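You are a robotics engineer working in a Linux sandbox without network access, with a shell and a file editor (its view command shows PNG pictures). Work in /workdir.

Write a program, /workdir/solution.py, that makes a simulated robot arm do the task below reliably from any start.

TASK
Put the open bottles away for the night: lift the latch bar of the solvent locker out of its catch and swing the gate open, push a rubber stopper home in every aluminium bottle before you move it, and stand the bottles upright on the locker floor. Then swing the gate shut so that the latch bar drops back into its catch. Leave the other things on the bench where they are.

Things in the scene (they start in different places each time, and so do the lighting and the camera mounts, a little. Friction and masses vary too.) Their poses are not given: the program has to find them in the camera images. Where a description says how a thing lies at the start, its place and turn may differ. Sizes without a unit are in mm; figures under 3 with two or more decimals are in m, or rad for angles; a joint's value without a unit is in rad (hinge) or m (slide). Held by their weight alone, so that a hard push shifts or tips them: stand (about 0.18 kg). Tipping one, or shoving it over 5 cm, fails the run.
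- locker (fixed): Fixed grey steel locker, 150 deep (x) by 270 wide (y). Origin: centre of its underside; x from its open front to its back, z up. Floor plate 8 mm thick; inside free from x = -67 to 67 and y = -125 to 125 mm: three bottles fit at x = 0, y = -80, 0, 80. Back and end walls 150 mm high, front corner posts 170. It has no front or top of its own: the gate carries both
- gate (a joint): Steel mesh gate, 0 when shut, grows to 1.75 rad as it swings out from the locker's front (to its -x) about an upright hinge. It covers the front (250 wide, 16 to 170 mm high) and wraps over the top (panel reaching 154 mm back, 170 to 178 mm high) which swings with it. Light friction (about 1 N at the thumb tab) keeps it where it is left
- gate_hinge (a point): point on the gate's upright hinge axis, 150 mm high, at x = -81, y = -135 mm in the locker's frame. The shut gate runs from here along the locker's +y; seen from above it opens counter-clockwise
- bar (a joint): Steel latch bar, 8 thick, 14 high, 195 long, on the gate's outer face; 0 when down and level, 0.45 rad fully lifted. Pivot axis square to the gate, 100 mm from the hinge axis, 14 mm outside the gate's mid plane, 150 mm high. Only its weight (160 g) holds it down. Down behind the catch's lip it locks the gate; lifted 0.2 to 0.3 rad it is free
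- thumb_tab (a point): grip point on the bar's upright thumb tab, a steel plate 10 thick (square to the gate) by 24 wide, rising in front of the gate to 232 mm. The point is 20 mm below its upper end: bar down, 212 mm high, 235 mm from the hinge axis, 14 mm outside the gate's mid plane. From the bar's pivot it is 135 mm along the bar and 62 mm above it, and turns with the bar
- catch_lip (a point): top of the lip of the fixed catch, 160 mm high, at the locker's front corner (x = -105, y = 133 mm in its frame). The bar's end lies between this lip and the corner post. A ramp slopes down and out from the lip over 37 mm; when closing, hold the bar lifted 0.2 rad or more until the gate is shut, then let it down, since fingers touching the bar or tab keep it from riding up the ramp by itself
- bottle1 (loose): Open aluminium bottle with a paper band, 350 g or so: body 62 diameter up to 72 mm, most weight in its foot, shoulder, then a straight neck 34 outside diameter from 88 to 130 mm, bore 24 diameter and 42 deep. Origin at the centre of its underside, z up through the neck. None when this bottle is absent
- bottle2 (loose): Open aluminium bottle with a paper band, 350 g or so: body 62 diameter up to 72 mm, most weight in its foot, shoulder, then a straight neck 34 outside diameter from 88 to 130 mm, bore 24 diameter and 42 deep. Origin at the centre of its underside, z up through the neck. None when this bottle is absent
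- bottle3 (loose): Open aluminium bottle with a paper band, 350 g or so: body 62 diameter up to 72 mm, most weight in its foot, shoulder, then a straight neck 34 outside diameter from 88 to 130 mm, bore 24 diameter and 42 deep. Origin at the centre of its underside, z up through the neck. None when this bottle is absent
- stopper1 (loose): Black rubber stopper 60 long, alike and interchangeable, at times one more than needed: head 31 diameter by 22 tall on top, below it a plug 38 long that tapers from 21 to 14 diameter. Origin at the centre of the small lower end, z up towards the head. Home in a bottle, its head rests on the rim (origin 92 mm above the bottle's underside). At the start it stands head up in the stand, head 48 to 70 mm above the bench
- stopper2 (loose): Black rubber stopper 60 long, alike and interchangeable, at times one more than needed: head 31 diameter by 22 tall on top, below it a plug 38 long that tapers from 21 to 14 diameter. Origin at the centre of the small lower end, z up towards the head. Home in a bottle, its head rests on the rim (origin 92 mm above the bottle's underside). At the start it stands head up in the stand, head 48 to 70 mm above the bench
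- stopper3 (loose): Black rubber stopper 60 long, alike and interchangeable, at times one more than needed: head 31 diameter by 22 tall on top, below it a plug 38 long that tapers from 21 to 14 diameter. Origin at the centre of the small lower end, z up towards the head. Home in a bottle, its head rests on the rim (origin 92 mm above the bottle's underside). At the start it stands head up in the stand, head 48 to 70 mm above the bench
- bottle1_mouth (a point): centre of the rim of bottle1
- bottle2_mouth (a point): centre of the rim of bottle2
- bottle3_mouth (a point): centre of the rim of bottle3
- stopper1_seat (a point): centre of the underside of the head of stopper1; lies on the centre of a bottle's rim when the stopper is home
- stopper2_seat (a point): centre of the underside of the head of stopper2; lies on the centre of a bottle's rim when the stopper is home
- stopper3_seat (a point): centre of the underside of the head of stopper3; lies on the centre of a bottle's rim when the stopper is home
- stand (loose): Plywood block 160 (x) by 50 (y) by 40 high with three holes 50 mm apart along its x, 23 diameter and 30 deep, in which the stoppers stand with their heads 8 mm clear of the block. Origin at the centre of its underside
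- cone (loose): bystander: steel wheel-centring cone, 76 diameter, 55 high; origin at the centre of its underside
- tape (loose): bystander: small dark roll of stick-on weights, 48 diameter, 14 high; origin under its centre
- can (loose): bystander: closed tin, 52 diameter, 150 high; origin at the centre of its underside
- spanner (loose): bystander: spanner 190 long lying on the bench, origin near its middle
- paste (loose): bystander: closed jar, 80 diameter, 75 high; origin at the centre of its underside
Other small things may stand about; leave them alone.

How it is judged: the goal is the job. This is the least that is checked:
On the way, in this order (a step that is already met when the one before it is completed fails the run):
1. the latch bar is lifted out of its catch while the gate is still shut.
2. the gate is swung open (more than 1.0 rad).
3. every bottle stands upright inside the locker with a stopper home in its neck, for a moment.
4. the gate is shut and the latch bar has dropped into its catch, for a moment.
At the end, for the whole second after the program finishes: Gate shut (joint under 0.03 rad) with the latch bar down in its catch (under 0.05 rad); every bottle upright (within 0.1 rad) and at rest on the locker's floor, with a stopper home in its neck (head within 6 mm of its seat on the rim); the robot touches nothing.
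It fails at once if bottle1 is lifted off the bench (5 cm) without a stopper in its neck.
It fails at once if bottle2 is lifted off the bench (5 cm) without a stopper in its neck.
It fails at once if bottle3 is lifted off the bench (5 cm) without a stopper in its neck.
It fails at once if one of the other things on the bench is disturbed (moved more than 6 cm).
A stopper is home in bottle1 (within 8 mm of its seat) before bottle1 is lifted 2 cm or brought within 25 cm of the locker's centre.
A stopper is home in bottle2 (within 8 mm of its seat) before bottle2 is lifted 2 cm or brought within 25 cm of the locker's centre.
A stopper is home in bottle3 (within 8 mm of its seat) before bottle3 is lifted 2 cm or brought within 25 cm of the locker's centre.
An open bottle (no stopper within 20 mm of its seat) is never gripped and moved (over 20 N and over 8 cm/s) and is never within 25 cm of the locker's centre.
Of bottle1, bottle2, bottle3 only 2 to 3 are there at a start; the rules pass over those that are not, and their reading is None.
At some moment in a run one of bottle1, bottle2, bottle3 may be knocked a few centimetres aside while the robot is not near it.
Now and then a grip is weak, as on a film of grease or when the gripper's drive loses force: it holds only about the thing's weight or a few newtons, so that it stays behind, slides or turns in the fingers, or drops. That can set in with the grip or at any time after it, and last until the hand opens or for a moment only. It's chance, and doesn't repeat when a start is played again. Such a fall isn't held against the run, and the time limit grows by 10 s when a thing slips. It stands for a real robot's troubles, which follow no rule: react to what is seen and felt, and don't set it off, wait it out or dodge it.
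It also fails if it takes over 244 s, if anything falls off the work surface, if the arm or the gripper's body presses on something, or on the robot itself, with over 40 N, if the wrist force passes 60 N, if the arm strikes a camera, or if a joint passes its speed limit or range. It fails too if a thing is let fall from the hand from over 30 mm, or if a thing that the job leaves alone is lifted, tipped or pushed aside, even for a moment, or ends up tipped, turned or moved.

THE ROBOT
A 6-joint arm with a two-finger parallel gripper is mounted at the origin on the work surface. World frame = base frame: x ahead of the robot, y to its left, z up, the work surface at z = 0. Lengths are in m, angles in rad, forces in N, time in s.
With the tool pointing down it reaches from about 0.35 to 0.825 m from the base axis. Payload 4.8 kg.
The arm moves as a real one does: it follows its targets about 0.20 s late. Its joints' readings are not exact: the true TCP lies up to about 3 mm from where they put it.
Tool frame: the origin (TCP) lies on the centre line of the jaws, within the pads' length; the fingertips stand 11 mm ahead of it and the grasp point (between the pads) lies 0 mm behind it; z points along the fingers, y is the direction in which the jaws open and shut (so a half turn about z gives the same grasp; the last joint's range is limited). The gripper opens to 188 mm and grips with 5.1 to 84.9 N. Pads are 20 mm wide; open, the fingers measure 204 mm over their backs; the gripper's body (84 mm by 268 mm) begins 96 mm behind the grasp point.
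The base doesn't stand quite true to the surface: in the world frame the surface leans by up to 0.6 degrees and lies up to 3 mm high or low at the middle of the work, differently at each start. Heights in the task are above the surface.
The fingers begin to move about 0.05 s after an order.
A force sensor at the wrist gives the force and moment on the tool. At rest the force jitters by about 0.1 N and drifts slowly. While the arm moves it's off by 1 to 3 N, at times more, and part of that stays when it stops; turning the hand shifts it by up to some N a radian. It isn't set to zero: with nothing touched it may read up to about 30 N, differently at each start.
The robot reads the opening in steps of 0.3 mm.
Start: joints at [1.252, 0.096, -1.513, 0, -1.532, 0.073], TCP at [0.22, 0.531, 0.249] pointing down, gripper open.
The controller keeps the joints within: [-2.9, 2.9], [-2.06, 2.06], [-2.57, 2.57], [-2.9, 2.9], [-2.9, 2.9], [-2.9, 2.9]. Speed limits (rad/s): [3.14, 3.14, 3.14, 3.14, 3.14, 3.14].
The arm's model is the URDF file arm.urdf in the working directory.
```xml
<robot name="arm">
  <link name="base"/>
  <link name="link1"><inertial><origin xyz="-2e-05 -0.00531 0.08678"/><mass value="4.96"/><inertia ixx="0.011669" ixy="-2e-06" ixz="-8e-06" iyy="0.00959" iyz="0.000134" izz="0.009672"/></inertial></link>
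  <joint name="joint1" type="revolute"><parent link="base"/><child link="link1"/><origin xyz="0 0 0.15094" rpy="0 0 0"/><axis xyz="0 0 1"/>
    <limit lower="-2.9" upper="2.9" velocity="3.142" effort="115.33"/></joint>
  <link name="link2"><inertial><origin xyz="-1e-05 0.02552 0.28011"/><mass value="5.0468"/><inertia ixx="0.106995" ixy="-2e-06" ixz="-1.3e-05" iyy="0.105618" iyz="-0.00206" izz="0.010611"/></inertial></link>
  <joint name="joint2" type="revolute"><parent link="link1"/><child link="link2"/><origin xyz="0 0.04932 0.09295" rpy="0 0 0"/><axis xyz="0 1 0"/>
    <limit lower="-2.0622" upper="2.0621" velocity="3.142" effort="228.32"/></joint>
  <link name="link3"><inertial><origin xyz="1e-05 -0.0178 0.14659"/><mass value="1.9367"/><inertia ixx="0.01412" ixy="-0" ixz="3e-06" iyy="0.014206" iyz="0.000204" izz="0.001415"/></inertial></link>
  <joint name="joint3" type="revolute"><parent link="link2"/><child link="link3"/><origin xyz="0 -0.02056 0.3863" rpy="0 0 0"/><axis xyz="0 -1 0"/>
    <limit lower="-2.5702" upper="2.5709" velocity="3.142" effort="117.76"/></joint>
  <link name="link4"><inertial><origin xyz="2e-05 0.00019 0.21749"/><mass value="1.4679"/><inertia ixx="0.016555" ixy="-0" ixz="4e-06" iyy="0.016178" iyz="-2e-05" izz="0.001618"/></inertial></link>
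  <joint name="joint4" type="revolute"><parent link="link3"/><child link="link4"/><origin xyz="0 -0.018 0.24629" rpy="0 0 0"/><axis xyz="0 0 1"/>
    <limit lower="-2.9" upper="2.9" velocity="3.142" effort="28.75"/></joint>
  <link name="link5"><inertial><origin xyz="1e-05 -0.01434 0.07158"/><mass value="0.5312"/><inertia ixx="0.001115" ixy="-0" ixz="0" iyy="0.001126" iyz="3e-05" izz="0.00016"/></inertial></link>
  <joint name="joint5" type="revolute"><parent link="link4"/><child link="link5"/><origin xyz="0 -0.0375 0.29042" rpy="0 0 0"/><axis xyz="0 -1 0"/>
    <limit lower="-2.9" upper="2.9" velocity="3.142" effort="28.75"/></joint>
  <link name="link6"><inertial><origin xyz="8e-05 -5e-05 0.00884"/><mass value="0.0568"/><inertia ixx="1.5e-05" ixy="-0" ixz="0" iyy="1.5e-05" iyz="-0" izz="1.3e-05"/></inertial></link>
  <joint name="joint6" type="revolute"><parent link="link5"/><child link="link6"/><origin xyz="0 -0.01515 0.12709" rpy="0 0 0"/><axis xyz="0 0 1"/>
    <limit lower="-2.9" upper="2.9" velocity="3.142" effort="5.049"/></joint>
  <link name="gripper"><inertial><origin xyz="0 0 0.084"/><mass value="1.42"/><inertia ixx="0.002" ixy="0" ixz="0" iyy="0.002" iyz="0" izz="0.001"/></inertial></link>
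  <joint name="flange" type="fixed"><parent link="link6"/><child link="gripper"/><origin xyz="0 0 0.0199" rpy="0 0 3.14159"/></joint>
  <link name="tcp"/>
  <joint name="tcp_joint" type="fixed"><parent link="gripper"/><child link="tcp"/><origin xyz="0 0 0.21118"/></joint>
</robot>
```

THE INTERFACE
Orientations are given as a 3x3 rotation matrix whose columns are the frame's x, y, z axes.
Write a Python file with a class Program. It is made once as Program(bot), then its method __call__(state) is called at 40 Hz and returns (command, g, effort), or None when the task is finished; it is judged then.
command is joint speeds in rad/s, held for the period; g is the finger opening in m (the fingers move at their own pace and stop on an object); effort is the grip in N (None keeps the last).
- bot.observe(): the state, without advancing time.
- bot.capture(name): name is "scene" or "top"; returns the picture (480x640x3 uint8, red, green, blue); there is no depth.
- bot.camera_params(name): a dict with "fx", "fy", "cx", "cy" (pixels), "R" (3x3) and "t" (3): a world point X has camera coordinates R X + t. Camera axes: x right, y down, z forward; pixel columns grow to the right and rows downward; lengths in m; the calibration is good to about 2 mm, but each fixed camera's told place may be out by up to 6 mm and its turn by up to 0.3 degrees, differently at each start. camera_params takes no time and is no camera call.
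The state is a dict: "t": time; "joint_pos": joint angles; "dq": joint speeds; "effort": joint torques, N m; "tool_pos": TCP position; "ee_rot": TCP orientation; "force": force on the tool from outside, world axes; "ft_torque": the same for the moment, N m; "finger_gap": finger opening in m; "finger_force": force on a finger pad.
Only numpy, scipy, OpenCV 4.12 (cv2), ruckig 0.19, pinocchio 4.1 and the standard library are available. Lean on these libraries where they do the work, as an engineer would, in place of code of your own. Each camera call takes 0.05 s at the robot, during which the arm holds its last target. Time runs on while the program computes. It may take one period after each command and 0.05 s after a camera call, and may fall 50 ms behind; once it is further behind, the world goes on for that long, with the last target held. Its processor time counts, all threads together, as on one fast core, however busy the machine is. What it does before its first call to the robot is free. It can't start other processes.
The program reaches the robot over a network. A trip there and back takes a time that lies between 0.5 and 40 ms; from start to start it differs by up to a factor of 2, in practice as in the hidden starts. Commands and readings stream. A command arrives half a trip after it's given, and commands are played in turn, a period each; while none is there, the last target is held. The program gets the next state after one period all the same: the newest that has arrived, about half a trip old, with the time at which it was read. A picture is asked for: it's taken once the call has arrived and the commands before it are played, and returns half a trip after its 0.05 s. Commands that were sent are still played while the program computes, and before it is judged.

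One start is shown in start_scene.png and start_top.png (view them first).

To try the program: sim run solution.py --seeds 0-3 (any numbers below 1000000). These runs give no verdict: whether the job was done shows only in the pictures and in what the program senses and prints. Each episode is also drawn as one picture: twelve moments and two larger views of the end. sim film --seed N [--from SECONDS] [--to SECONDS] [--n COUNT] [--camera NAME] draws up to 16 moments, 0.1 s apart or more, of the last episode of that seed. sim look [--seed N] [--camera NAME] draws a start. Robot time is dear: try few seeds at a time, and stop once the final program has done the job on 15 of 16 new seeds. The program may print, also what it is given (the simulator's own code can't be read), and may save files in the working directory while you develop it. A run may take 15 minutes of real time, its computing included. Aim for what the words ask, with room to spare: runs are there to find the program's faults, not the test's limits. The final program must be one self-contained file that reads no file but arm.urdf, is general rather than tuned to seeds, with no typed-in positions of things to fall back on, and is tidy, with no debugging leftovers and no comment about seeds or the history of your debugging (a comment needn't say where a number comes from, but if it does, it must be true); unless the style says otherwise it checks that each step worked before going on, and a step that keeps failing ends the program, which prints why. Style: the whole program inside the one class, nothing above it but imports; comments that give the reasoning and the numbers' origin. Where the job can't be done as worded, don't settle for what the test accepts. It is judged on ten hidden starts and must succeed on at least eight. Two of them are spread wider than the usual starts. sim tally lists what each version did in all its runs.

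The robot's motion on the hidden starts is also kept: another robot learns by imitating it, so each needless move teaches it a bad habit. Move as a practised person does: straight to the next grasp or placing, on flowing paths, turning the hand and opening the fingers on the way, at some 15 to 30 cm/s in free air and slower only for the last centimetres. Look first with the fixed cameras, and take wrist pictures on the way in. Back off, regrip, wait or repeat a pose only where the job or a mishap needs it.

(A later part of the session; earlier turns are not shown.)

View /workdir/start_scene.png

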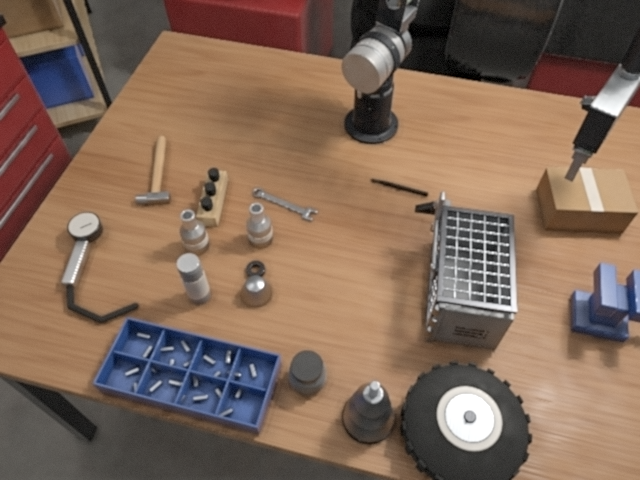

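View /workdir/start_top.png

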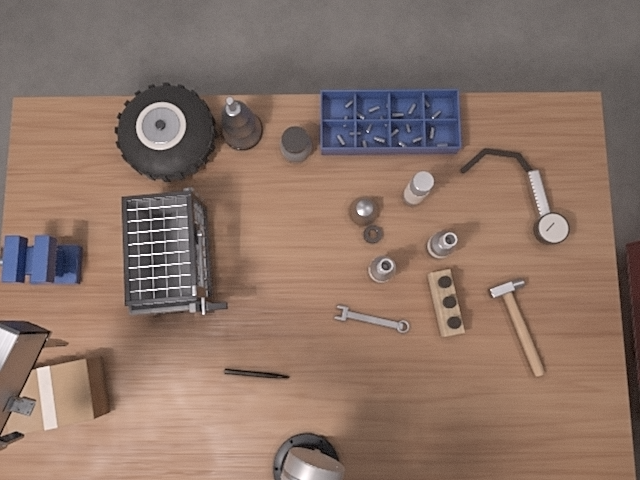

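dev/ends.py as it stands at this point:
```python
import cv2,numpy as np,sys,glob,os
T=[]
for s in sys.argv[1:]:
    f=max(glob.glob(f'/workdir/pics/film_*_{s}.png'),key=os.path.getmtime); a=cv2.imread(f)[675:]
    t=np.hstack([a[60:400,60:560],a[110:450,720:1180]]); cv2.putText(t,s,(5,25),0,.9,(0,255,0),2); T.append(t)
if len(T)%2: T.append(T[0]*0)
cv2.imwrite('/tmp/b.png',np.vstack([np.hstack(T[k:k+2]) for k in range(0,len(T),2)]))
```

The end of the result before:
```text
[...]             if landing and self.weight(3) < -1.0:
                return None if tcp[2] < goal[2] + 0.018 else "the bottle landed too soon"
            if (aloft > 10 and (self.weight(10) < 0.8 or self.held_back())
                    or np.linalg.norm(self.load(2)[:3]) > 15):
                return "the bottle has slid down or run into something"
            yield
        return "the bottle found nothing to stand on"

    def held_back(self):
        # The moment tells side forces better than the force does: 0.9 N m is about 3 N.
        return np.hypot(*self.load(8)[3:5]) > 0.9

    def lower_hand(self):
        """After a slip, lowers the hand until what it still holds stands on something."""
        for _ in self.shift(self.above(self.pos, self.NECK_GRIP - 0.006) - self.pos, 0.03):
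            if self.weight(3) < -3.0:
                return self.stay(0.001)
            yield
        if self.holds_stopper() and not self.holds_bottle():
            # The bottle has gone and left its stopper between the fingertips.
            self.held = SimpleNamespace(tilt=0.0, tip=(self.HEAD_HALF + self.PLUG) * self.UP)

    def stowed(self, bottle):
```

```bash
cd /workdir && md5sum solution.py && sim run solution.py --seeds 200-204 | sed 's/(forces smoothed.*limit)//' | grep -v "drawn\|printed"; sim tally | tail -1; cd dev; python3 ends.py 200 201 202 203 204
```

View /tmp/b.png

```text
a92c23fe55c0523c3b139fb6e20c9326  solution.py
seed 200: ran (61.57 s, 0.17 s of it while the program computed)
  peaks : {'wrist_N': 12.7, 'joint_speed': 0.44}
    Done: 3 bottles are stoppered and locked away.
seed 201: ran (54.13 s, 0.45 s of it while the program computed)
  peaks : {'wrist_N': 11.85, 'joint_speed': 0.41}
    16.5 s, filling the locker: the stopper came to rest 47 mm into the neck
    Done: 2 bottles are stoppered and locked away.
seed 202: ran (62.96 s, 0.23 s of it while the program computed)
  peaks : {'wrist_N': 12.6, 'joint_speed': 0.4}
    Done: 3 bottles are stoppered and locked away.
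seed 203: ran (49.11 s, 0.21 s of it while the program computed)
  peaks : {'wrist_N': 10.71, 'joint_speed': 0.44}
    Done: 2 bottles are stoppered and locked away.
seed 204: ran (64.57 s, 0.29 s of it while the program computed)
  peaks : {'wrist_N': 10.97, 'joint_speed': 0.39}
    Done: 3 bottles are stoppered and locked away.
5 run
version 18, solution.py as it stands: 5 runs, on seeds 200-204; peak wrist force 13 N, highest fall 0 mm, largest shift of a thing to be left alone 0 mm
```

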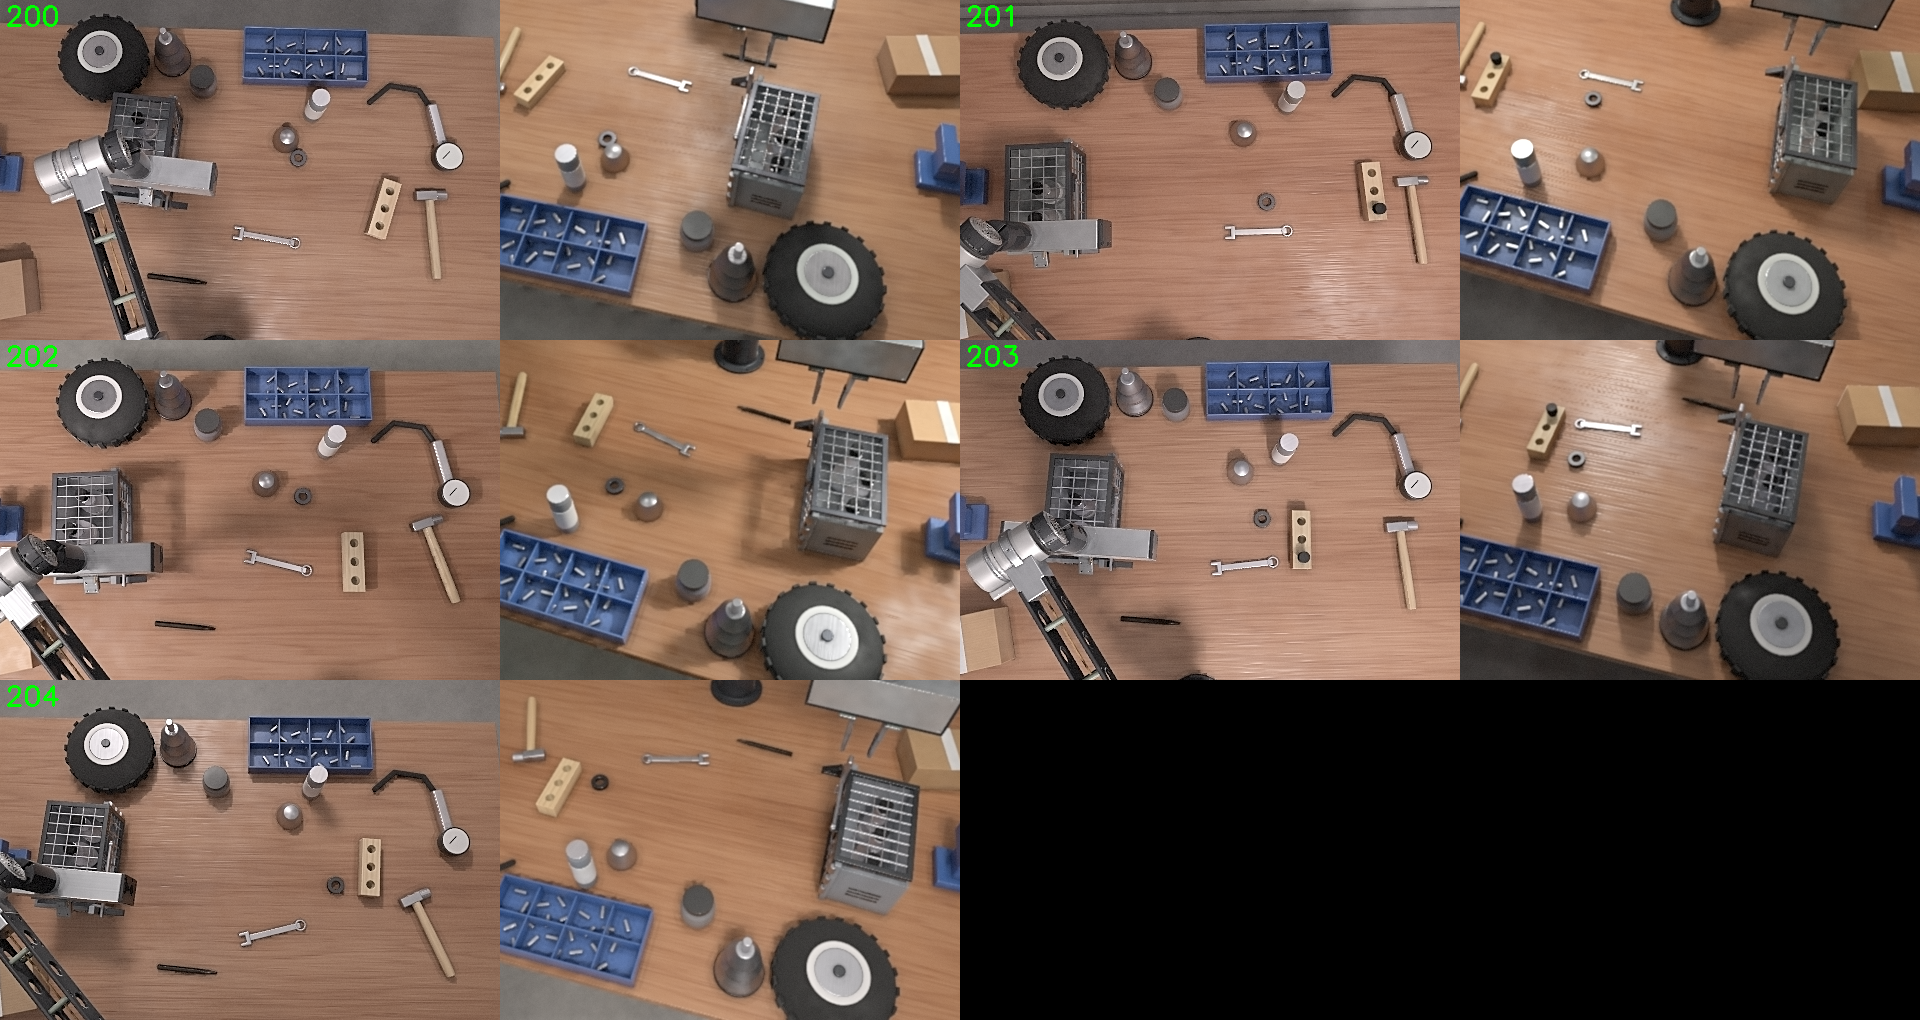

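```bash
cd /workdir && sim run solution.py --seeds 205-210 | sed 's/(forces smoothed.*limit)//' | grep -v "drawn\|printed"; sim tally | tail -1; cd dev; python3 ends.py 205 206 207 208 209 210
```

View /tmp/b.png

```text
seed 205: ran (47.94 s, 0.33 s of it while the program computed)
  peaks : {'wrist_N': 10.18, 'joint_speed': 0.43}
    Done: 2 bottles are stoppered and locked away.
seed 206: ran (52.83 s, 0.4 s of it while the program computed)
  peaks : {'wrist_N': 11.41, 'joint_speed': 0.42}
    16.2 s, filling the locker: the stopper came to rest 48 mm into the neck
    Done: 2 bottles are stoppered and locked away.
seed 207: ran (62.29 s, 0.31 s of it while the program computed)
  peaks : {'wrist_N': 18.38, 'joint_speed': 0.39}
    Done: 3 bottles are stoppered and locked away.
seed 208: ran (67.14 s, 0.3 s of it while the program computed)
  peaks : {'wrist_N': 11.42, 'joint_speed': 0.42}
    Done: 3 bottles are stoppered and locked away.
seed 209: ran (62.16 s, 0.26 s of it while the program computed)
  peaks : {'wrist_N': 10.76, 'joint_speed': 0.42}
    Done: 3 bottles are stoppered and locked away.
seed 210: ran (72.75 s, 0.4 s of it while the program computed)
  peaks : {'wrist_N': 11.79, 'joint_speed': 0.41}
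    42.7 s, filling the locker: the stopper slipped out of the fingers
    47.7 s, filling the locker: the stopper slipped out of the fingers
    Done: 3 bottles are stoppered and locked away.
6 run
version 18, solution.py as it stands: 11 runs, on seeds 200-210; peak wrist force 18 N, highest fall 0 mm, largest shift of a thing to be left alone 0 mm
```

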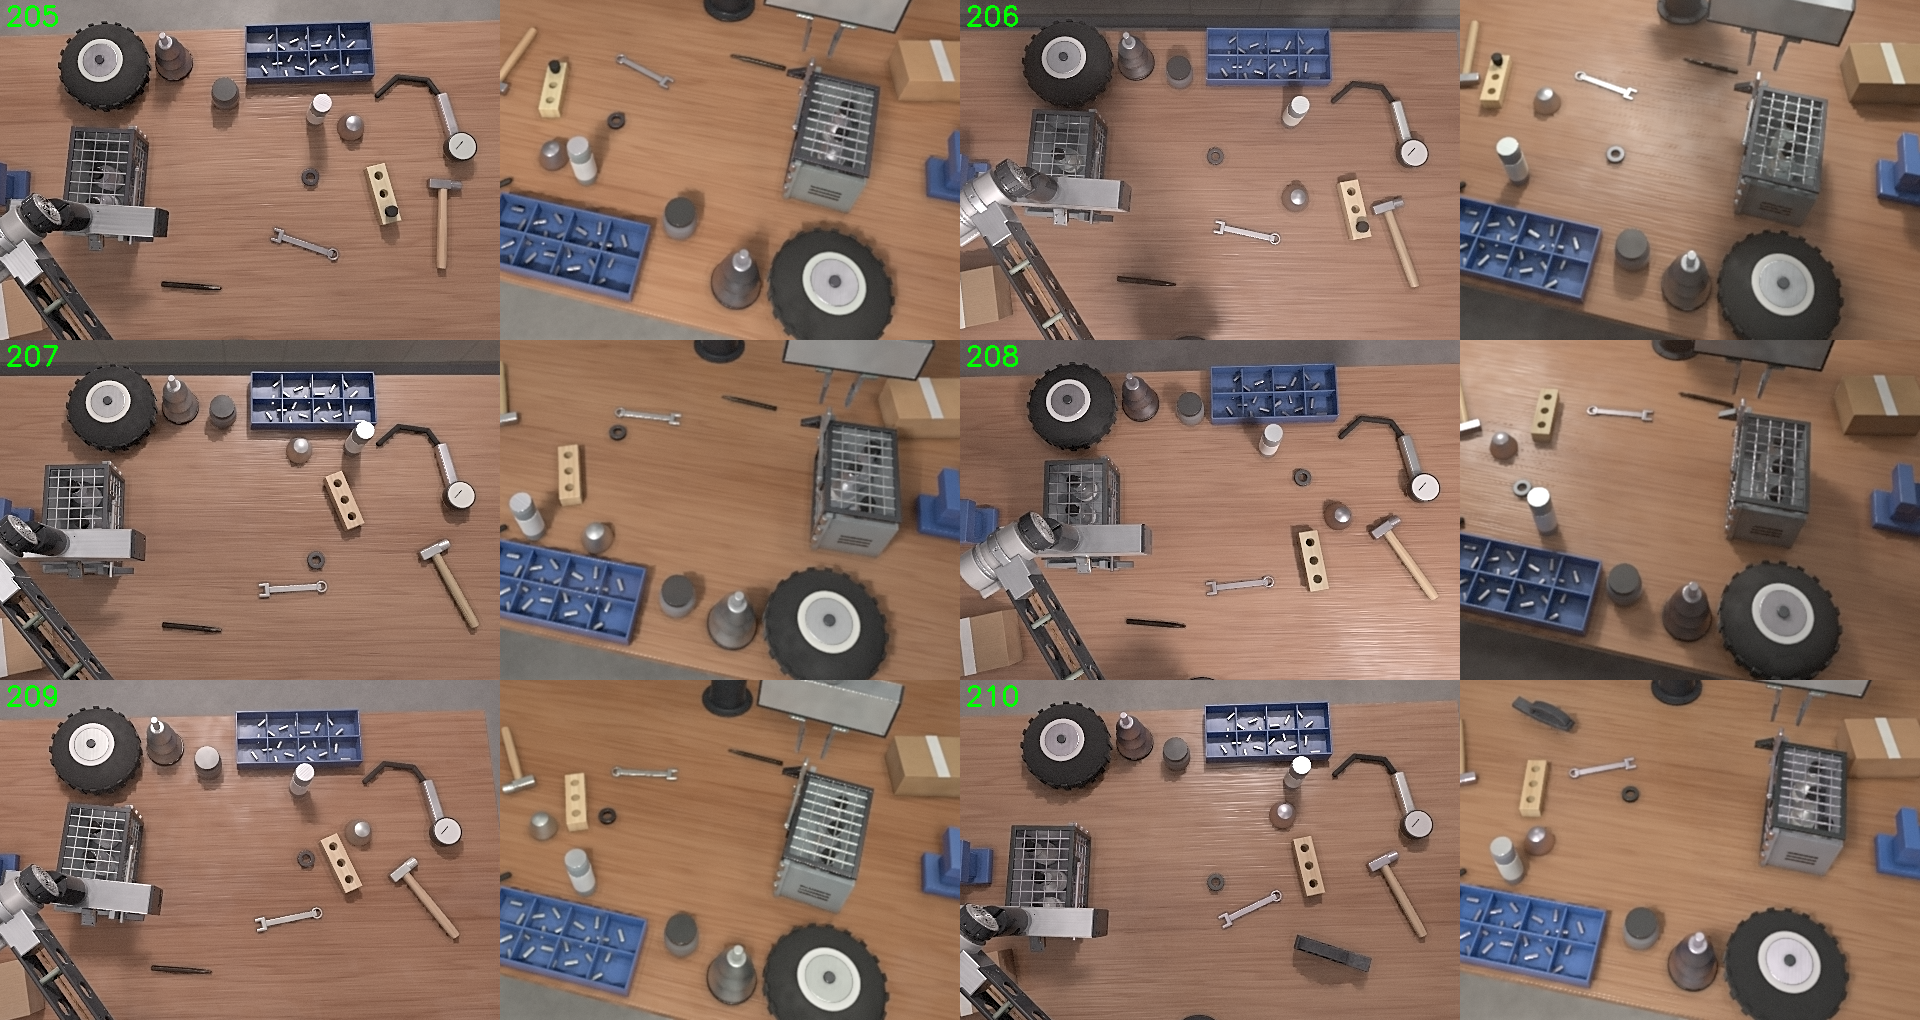

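```bash
cd /workdir && sim run solution.py --seeds 211-215 | sed 's/(forces smoothed.*limit)//' | grep -v "drawn\|printed"; sim tally | tail -1; md5sum solution.py; cd dev; python3 ends.py 211 212 213 214 215
```

View /tmp/b.png

```text
seed 211: ran (47.74 s, 0.36 s of it while the program computed)
  peaks : {'wrist_N': 11.08, 'joint_speed': 0.4}
    Done: 2 bottles are stoppered and locked away.
seed 212: ran (48.25 s, 0.21 s of it while the program computed)
  peaks : {'wrist_N': 13.72, 'joint_speed': 0.42}
    Done: 2 bottles are stoppered and locked away.
seed 213: ran (46.78 s, 0.43 s of it while the program computed)
  peaks : {'wrist_N': 12.68, 'joint_speed': 0.42}
    Done: 2 bottles are stoppered and locked away.
seed 214: ran (60.26 s, 0.41 s of it while the program computed)
  peaks : {'wrist_N': 12.97, 'joint_speed': 0.41}
    Done: 3 bottles are stoppered and locked away.
seed 215: ran (47.03 s, 0.29 s of it while the program computed)
  peaks : {'wrist_N': 13.86, 'joint_speed': 0.42}
    Done: 2 bottles are stoppered and locked away.
5 run
version 18, solution.py as it stands: 16 runs, on seeds 200-215; peak wrist force 18 N, highest fall 0 mm, largest shift of a thing to be left alone 0 mm
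a92c23fe55c0523c3b139fb6e20c9326  solution.py
```

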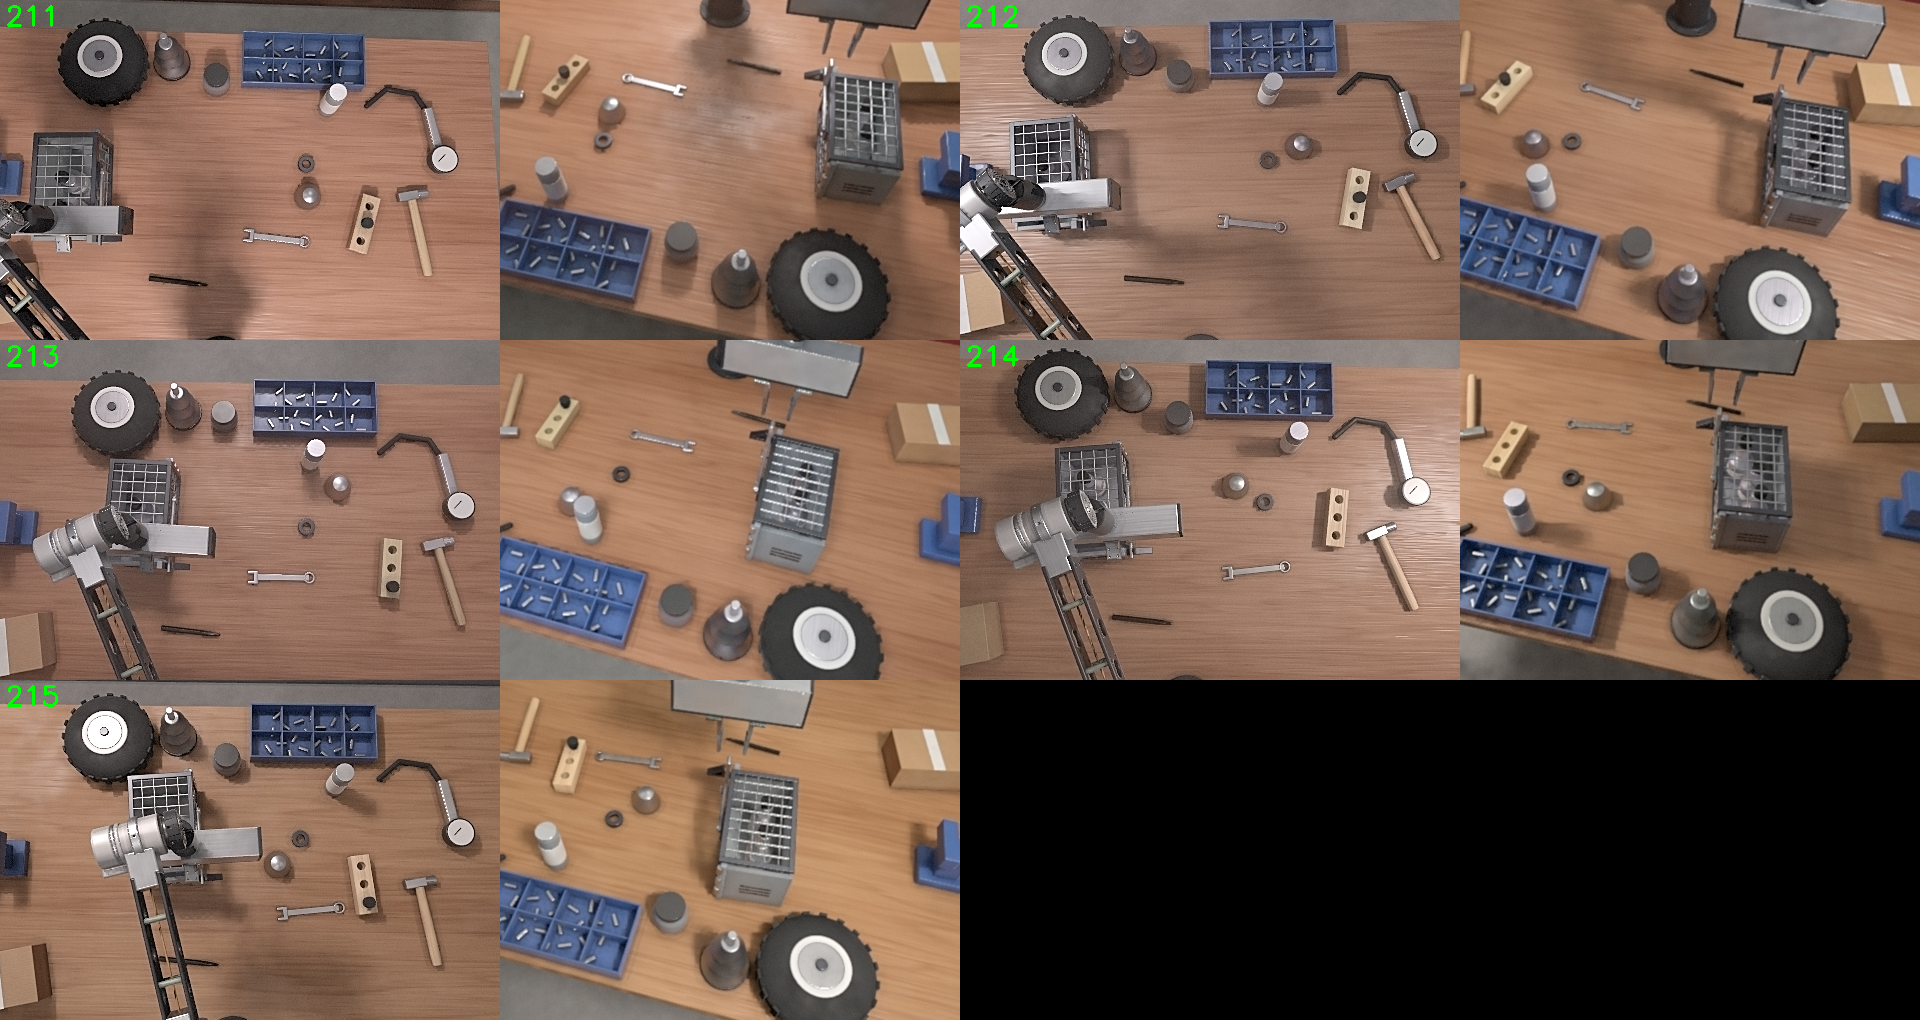

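```bash
cd /workdir && python3 - <<'E'
import subprocess,cv2,numpy as np
T=dict(zip(range(200,216),(61.57,54.13,62.96,49.11,64.57,47.94,52.83,62.29,67.14,62.16,72.75,47.74,48.25,46.78,60.26,47.03))); out=[]
for s,t in T.items():
    r=subprocess.run(f'sim film --seed {s} --from {t-6:.1f} --to {t-5.9:.1f} --n 1 --camera scene',shell=True,capture_output=True,text=True).stdout
    a=cv2.imread(r.split()[-1]); sh=a.shape
    if a.shape[1]==1200 and a.shape[0]<300: a=a[:,:300]
    h,w=a.shape[:2]; c=cv2.resize(a[int(.33*h):int(.75*h),int(.53*w):int(.86*w)],(400,380),interpolation=cv2.INTER_CUBIC); cv2.putText(c,str(s),(5,25),0,.9,(0,255,0),2); out.append(c)
print(sh); cv2.imwrite('/tmp/b.png',np.vstack([np.hstack(out[k:k+4]) for k in range(0,16,4)]))
E
```

View /tmp/b.png

```text
(450, 1200, 3)
```

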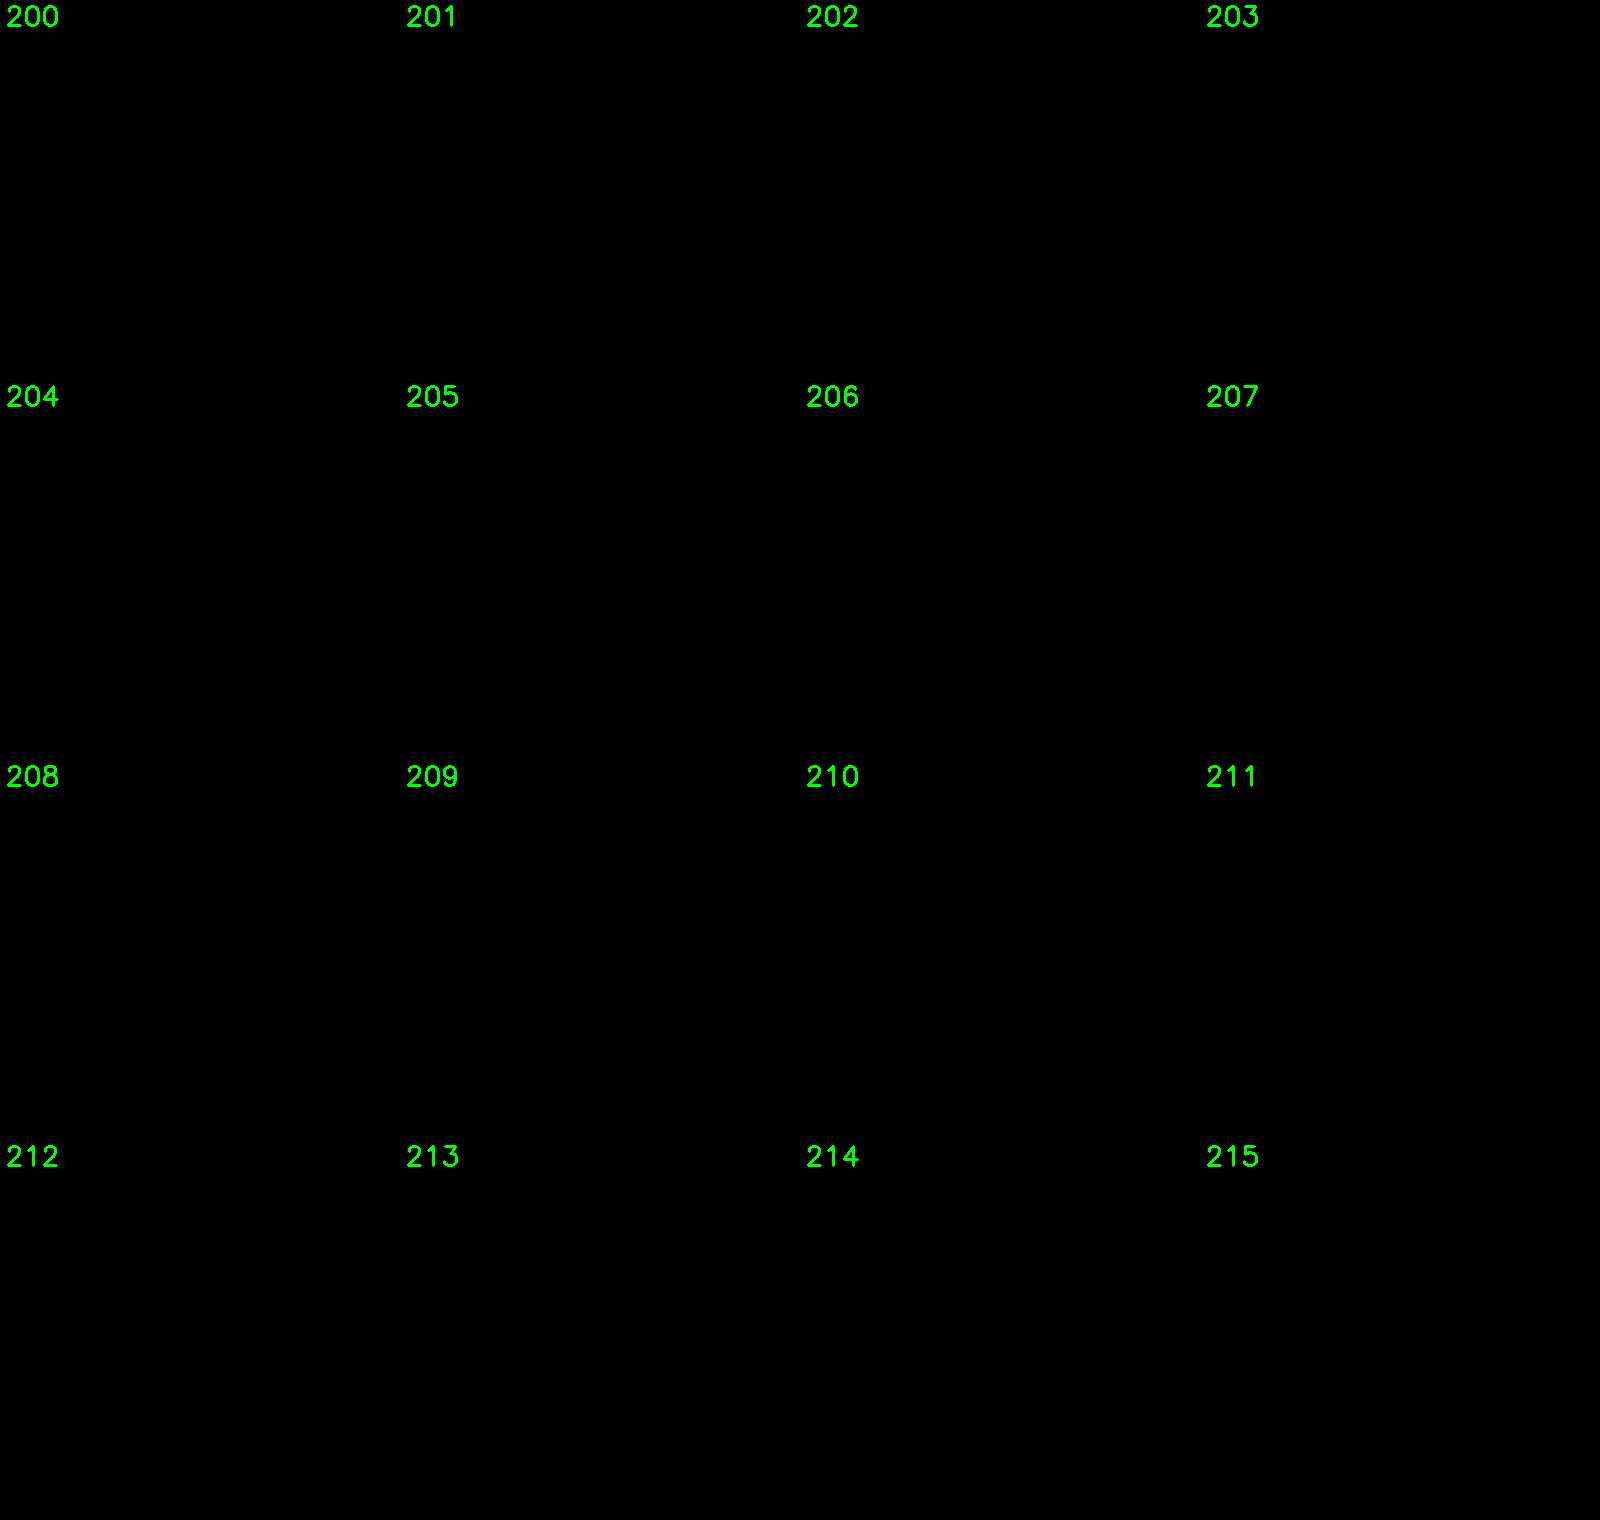

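```bash
cd /workdir && python3 - <<'E'
import glob,os,cv2,numpy as np
out=[]
for s in range(200,216):
    a=cv2.imread(max(glob.glob(f'pics/part_*_{s}.png'),key=os.path.getmtime))[:,:600]
    h,w=a.shape[:2]; c=cv2.resize(a[int(.36*h):int(.75*h),int(.55*w):int(.86*w)],(400,380),interpolation=cv2.INTER_CUBIC); cv2.putText(c,str(s),(5,25),0,.9,(0,255,0),2); out.append(c)
cv2.imwrite('/tmp/b.png',np.vstack([np.hstack(out[k:k+4]) for k in range(0,16,4)]))
E
```

View /tmp/b.png

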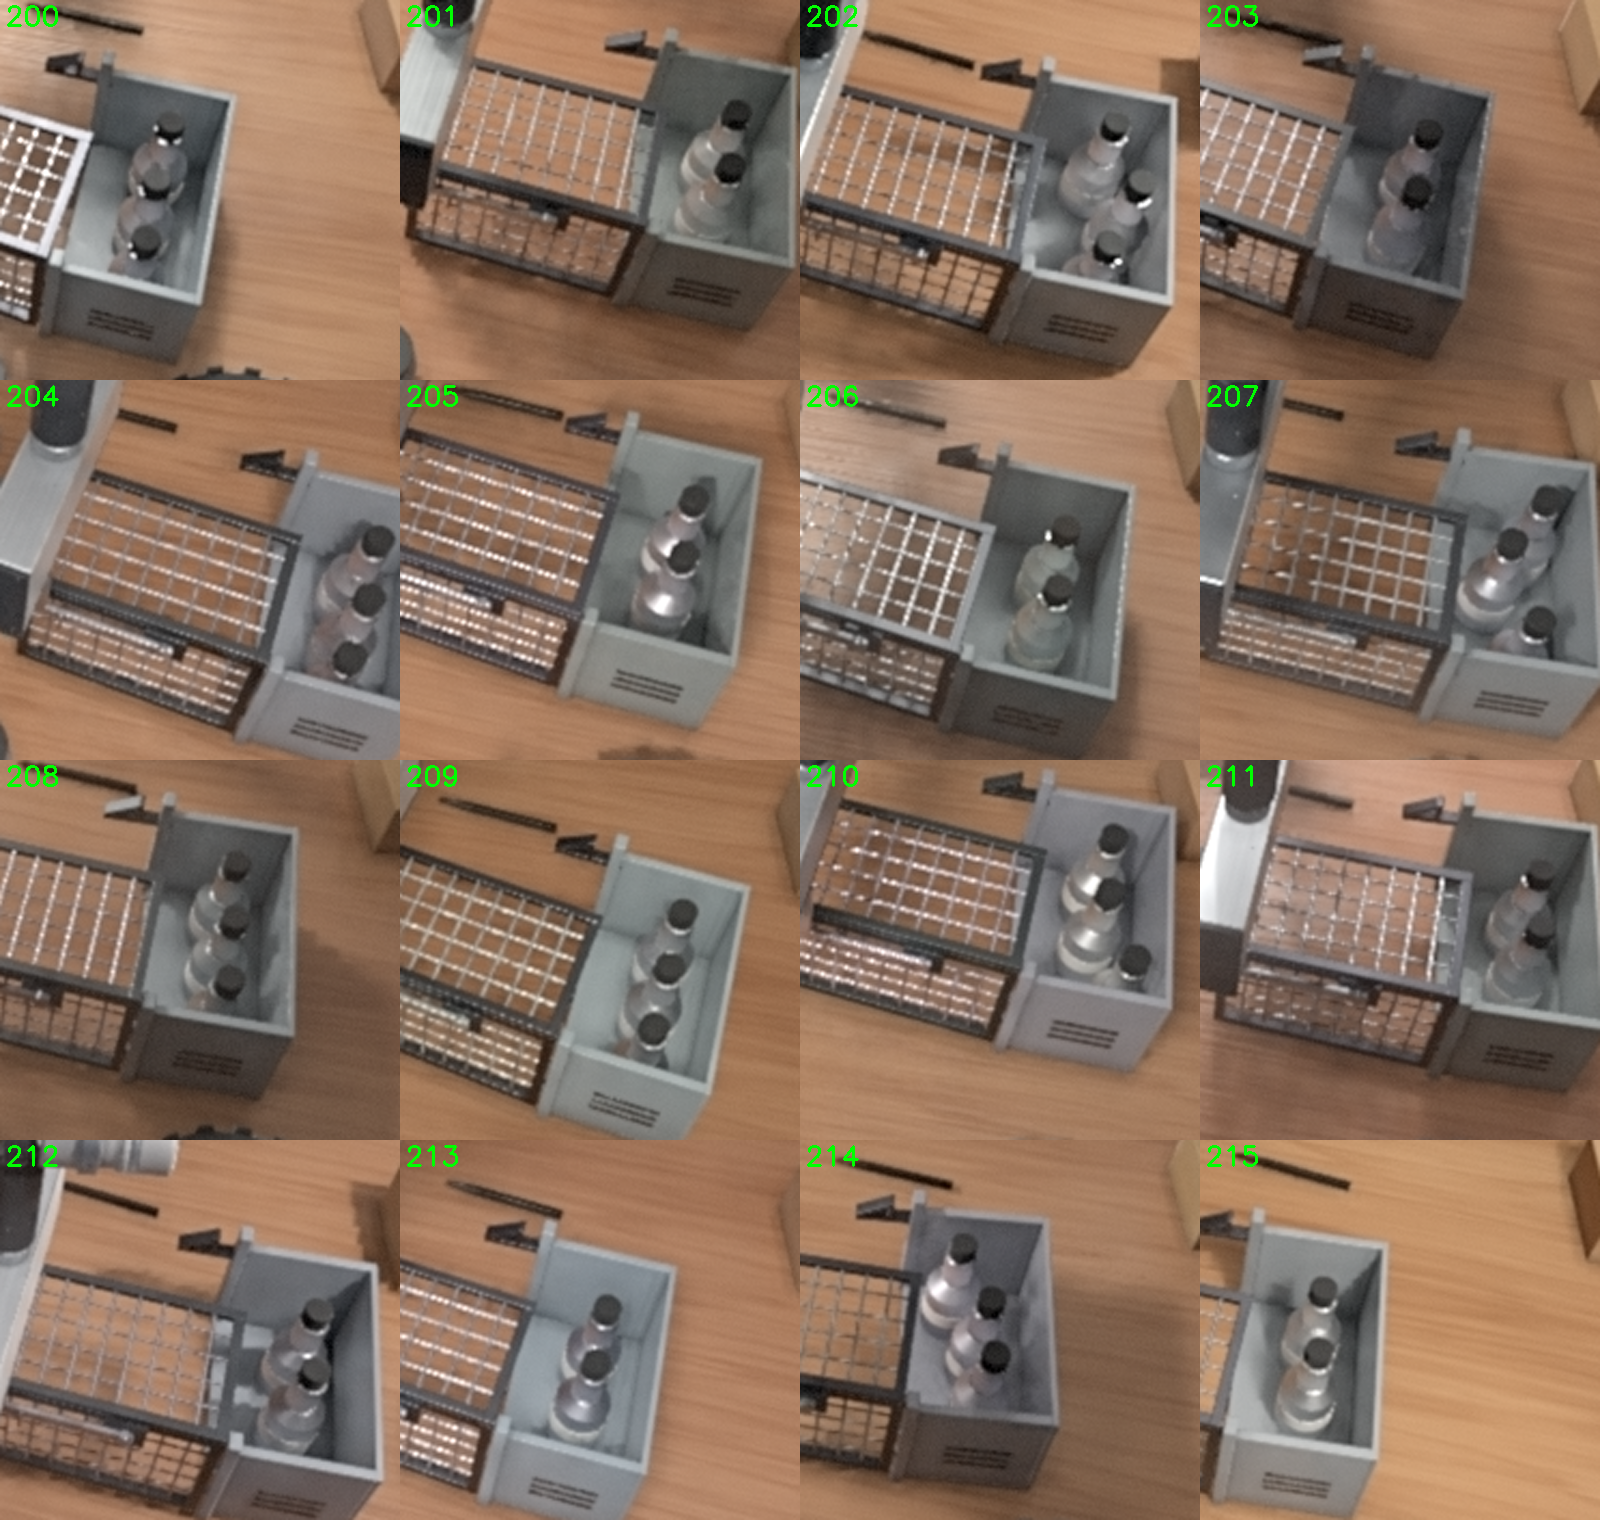

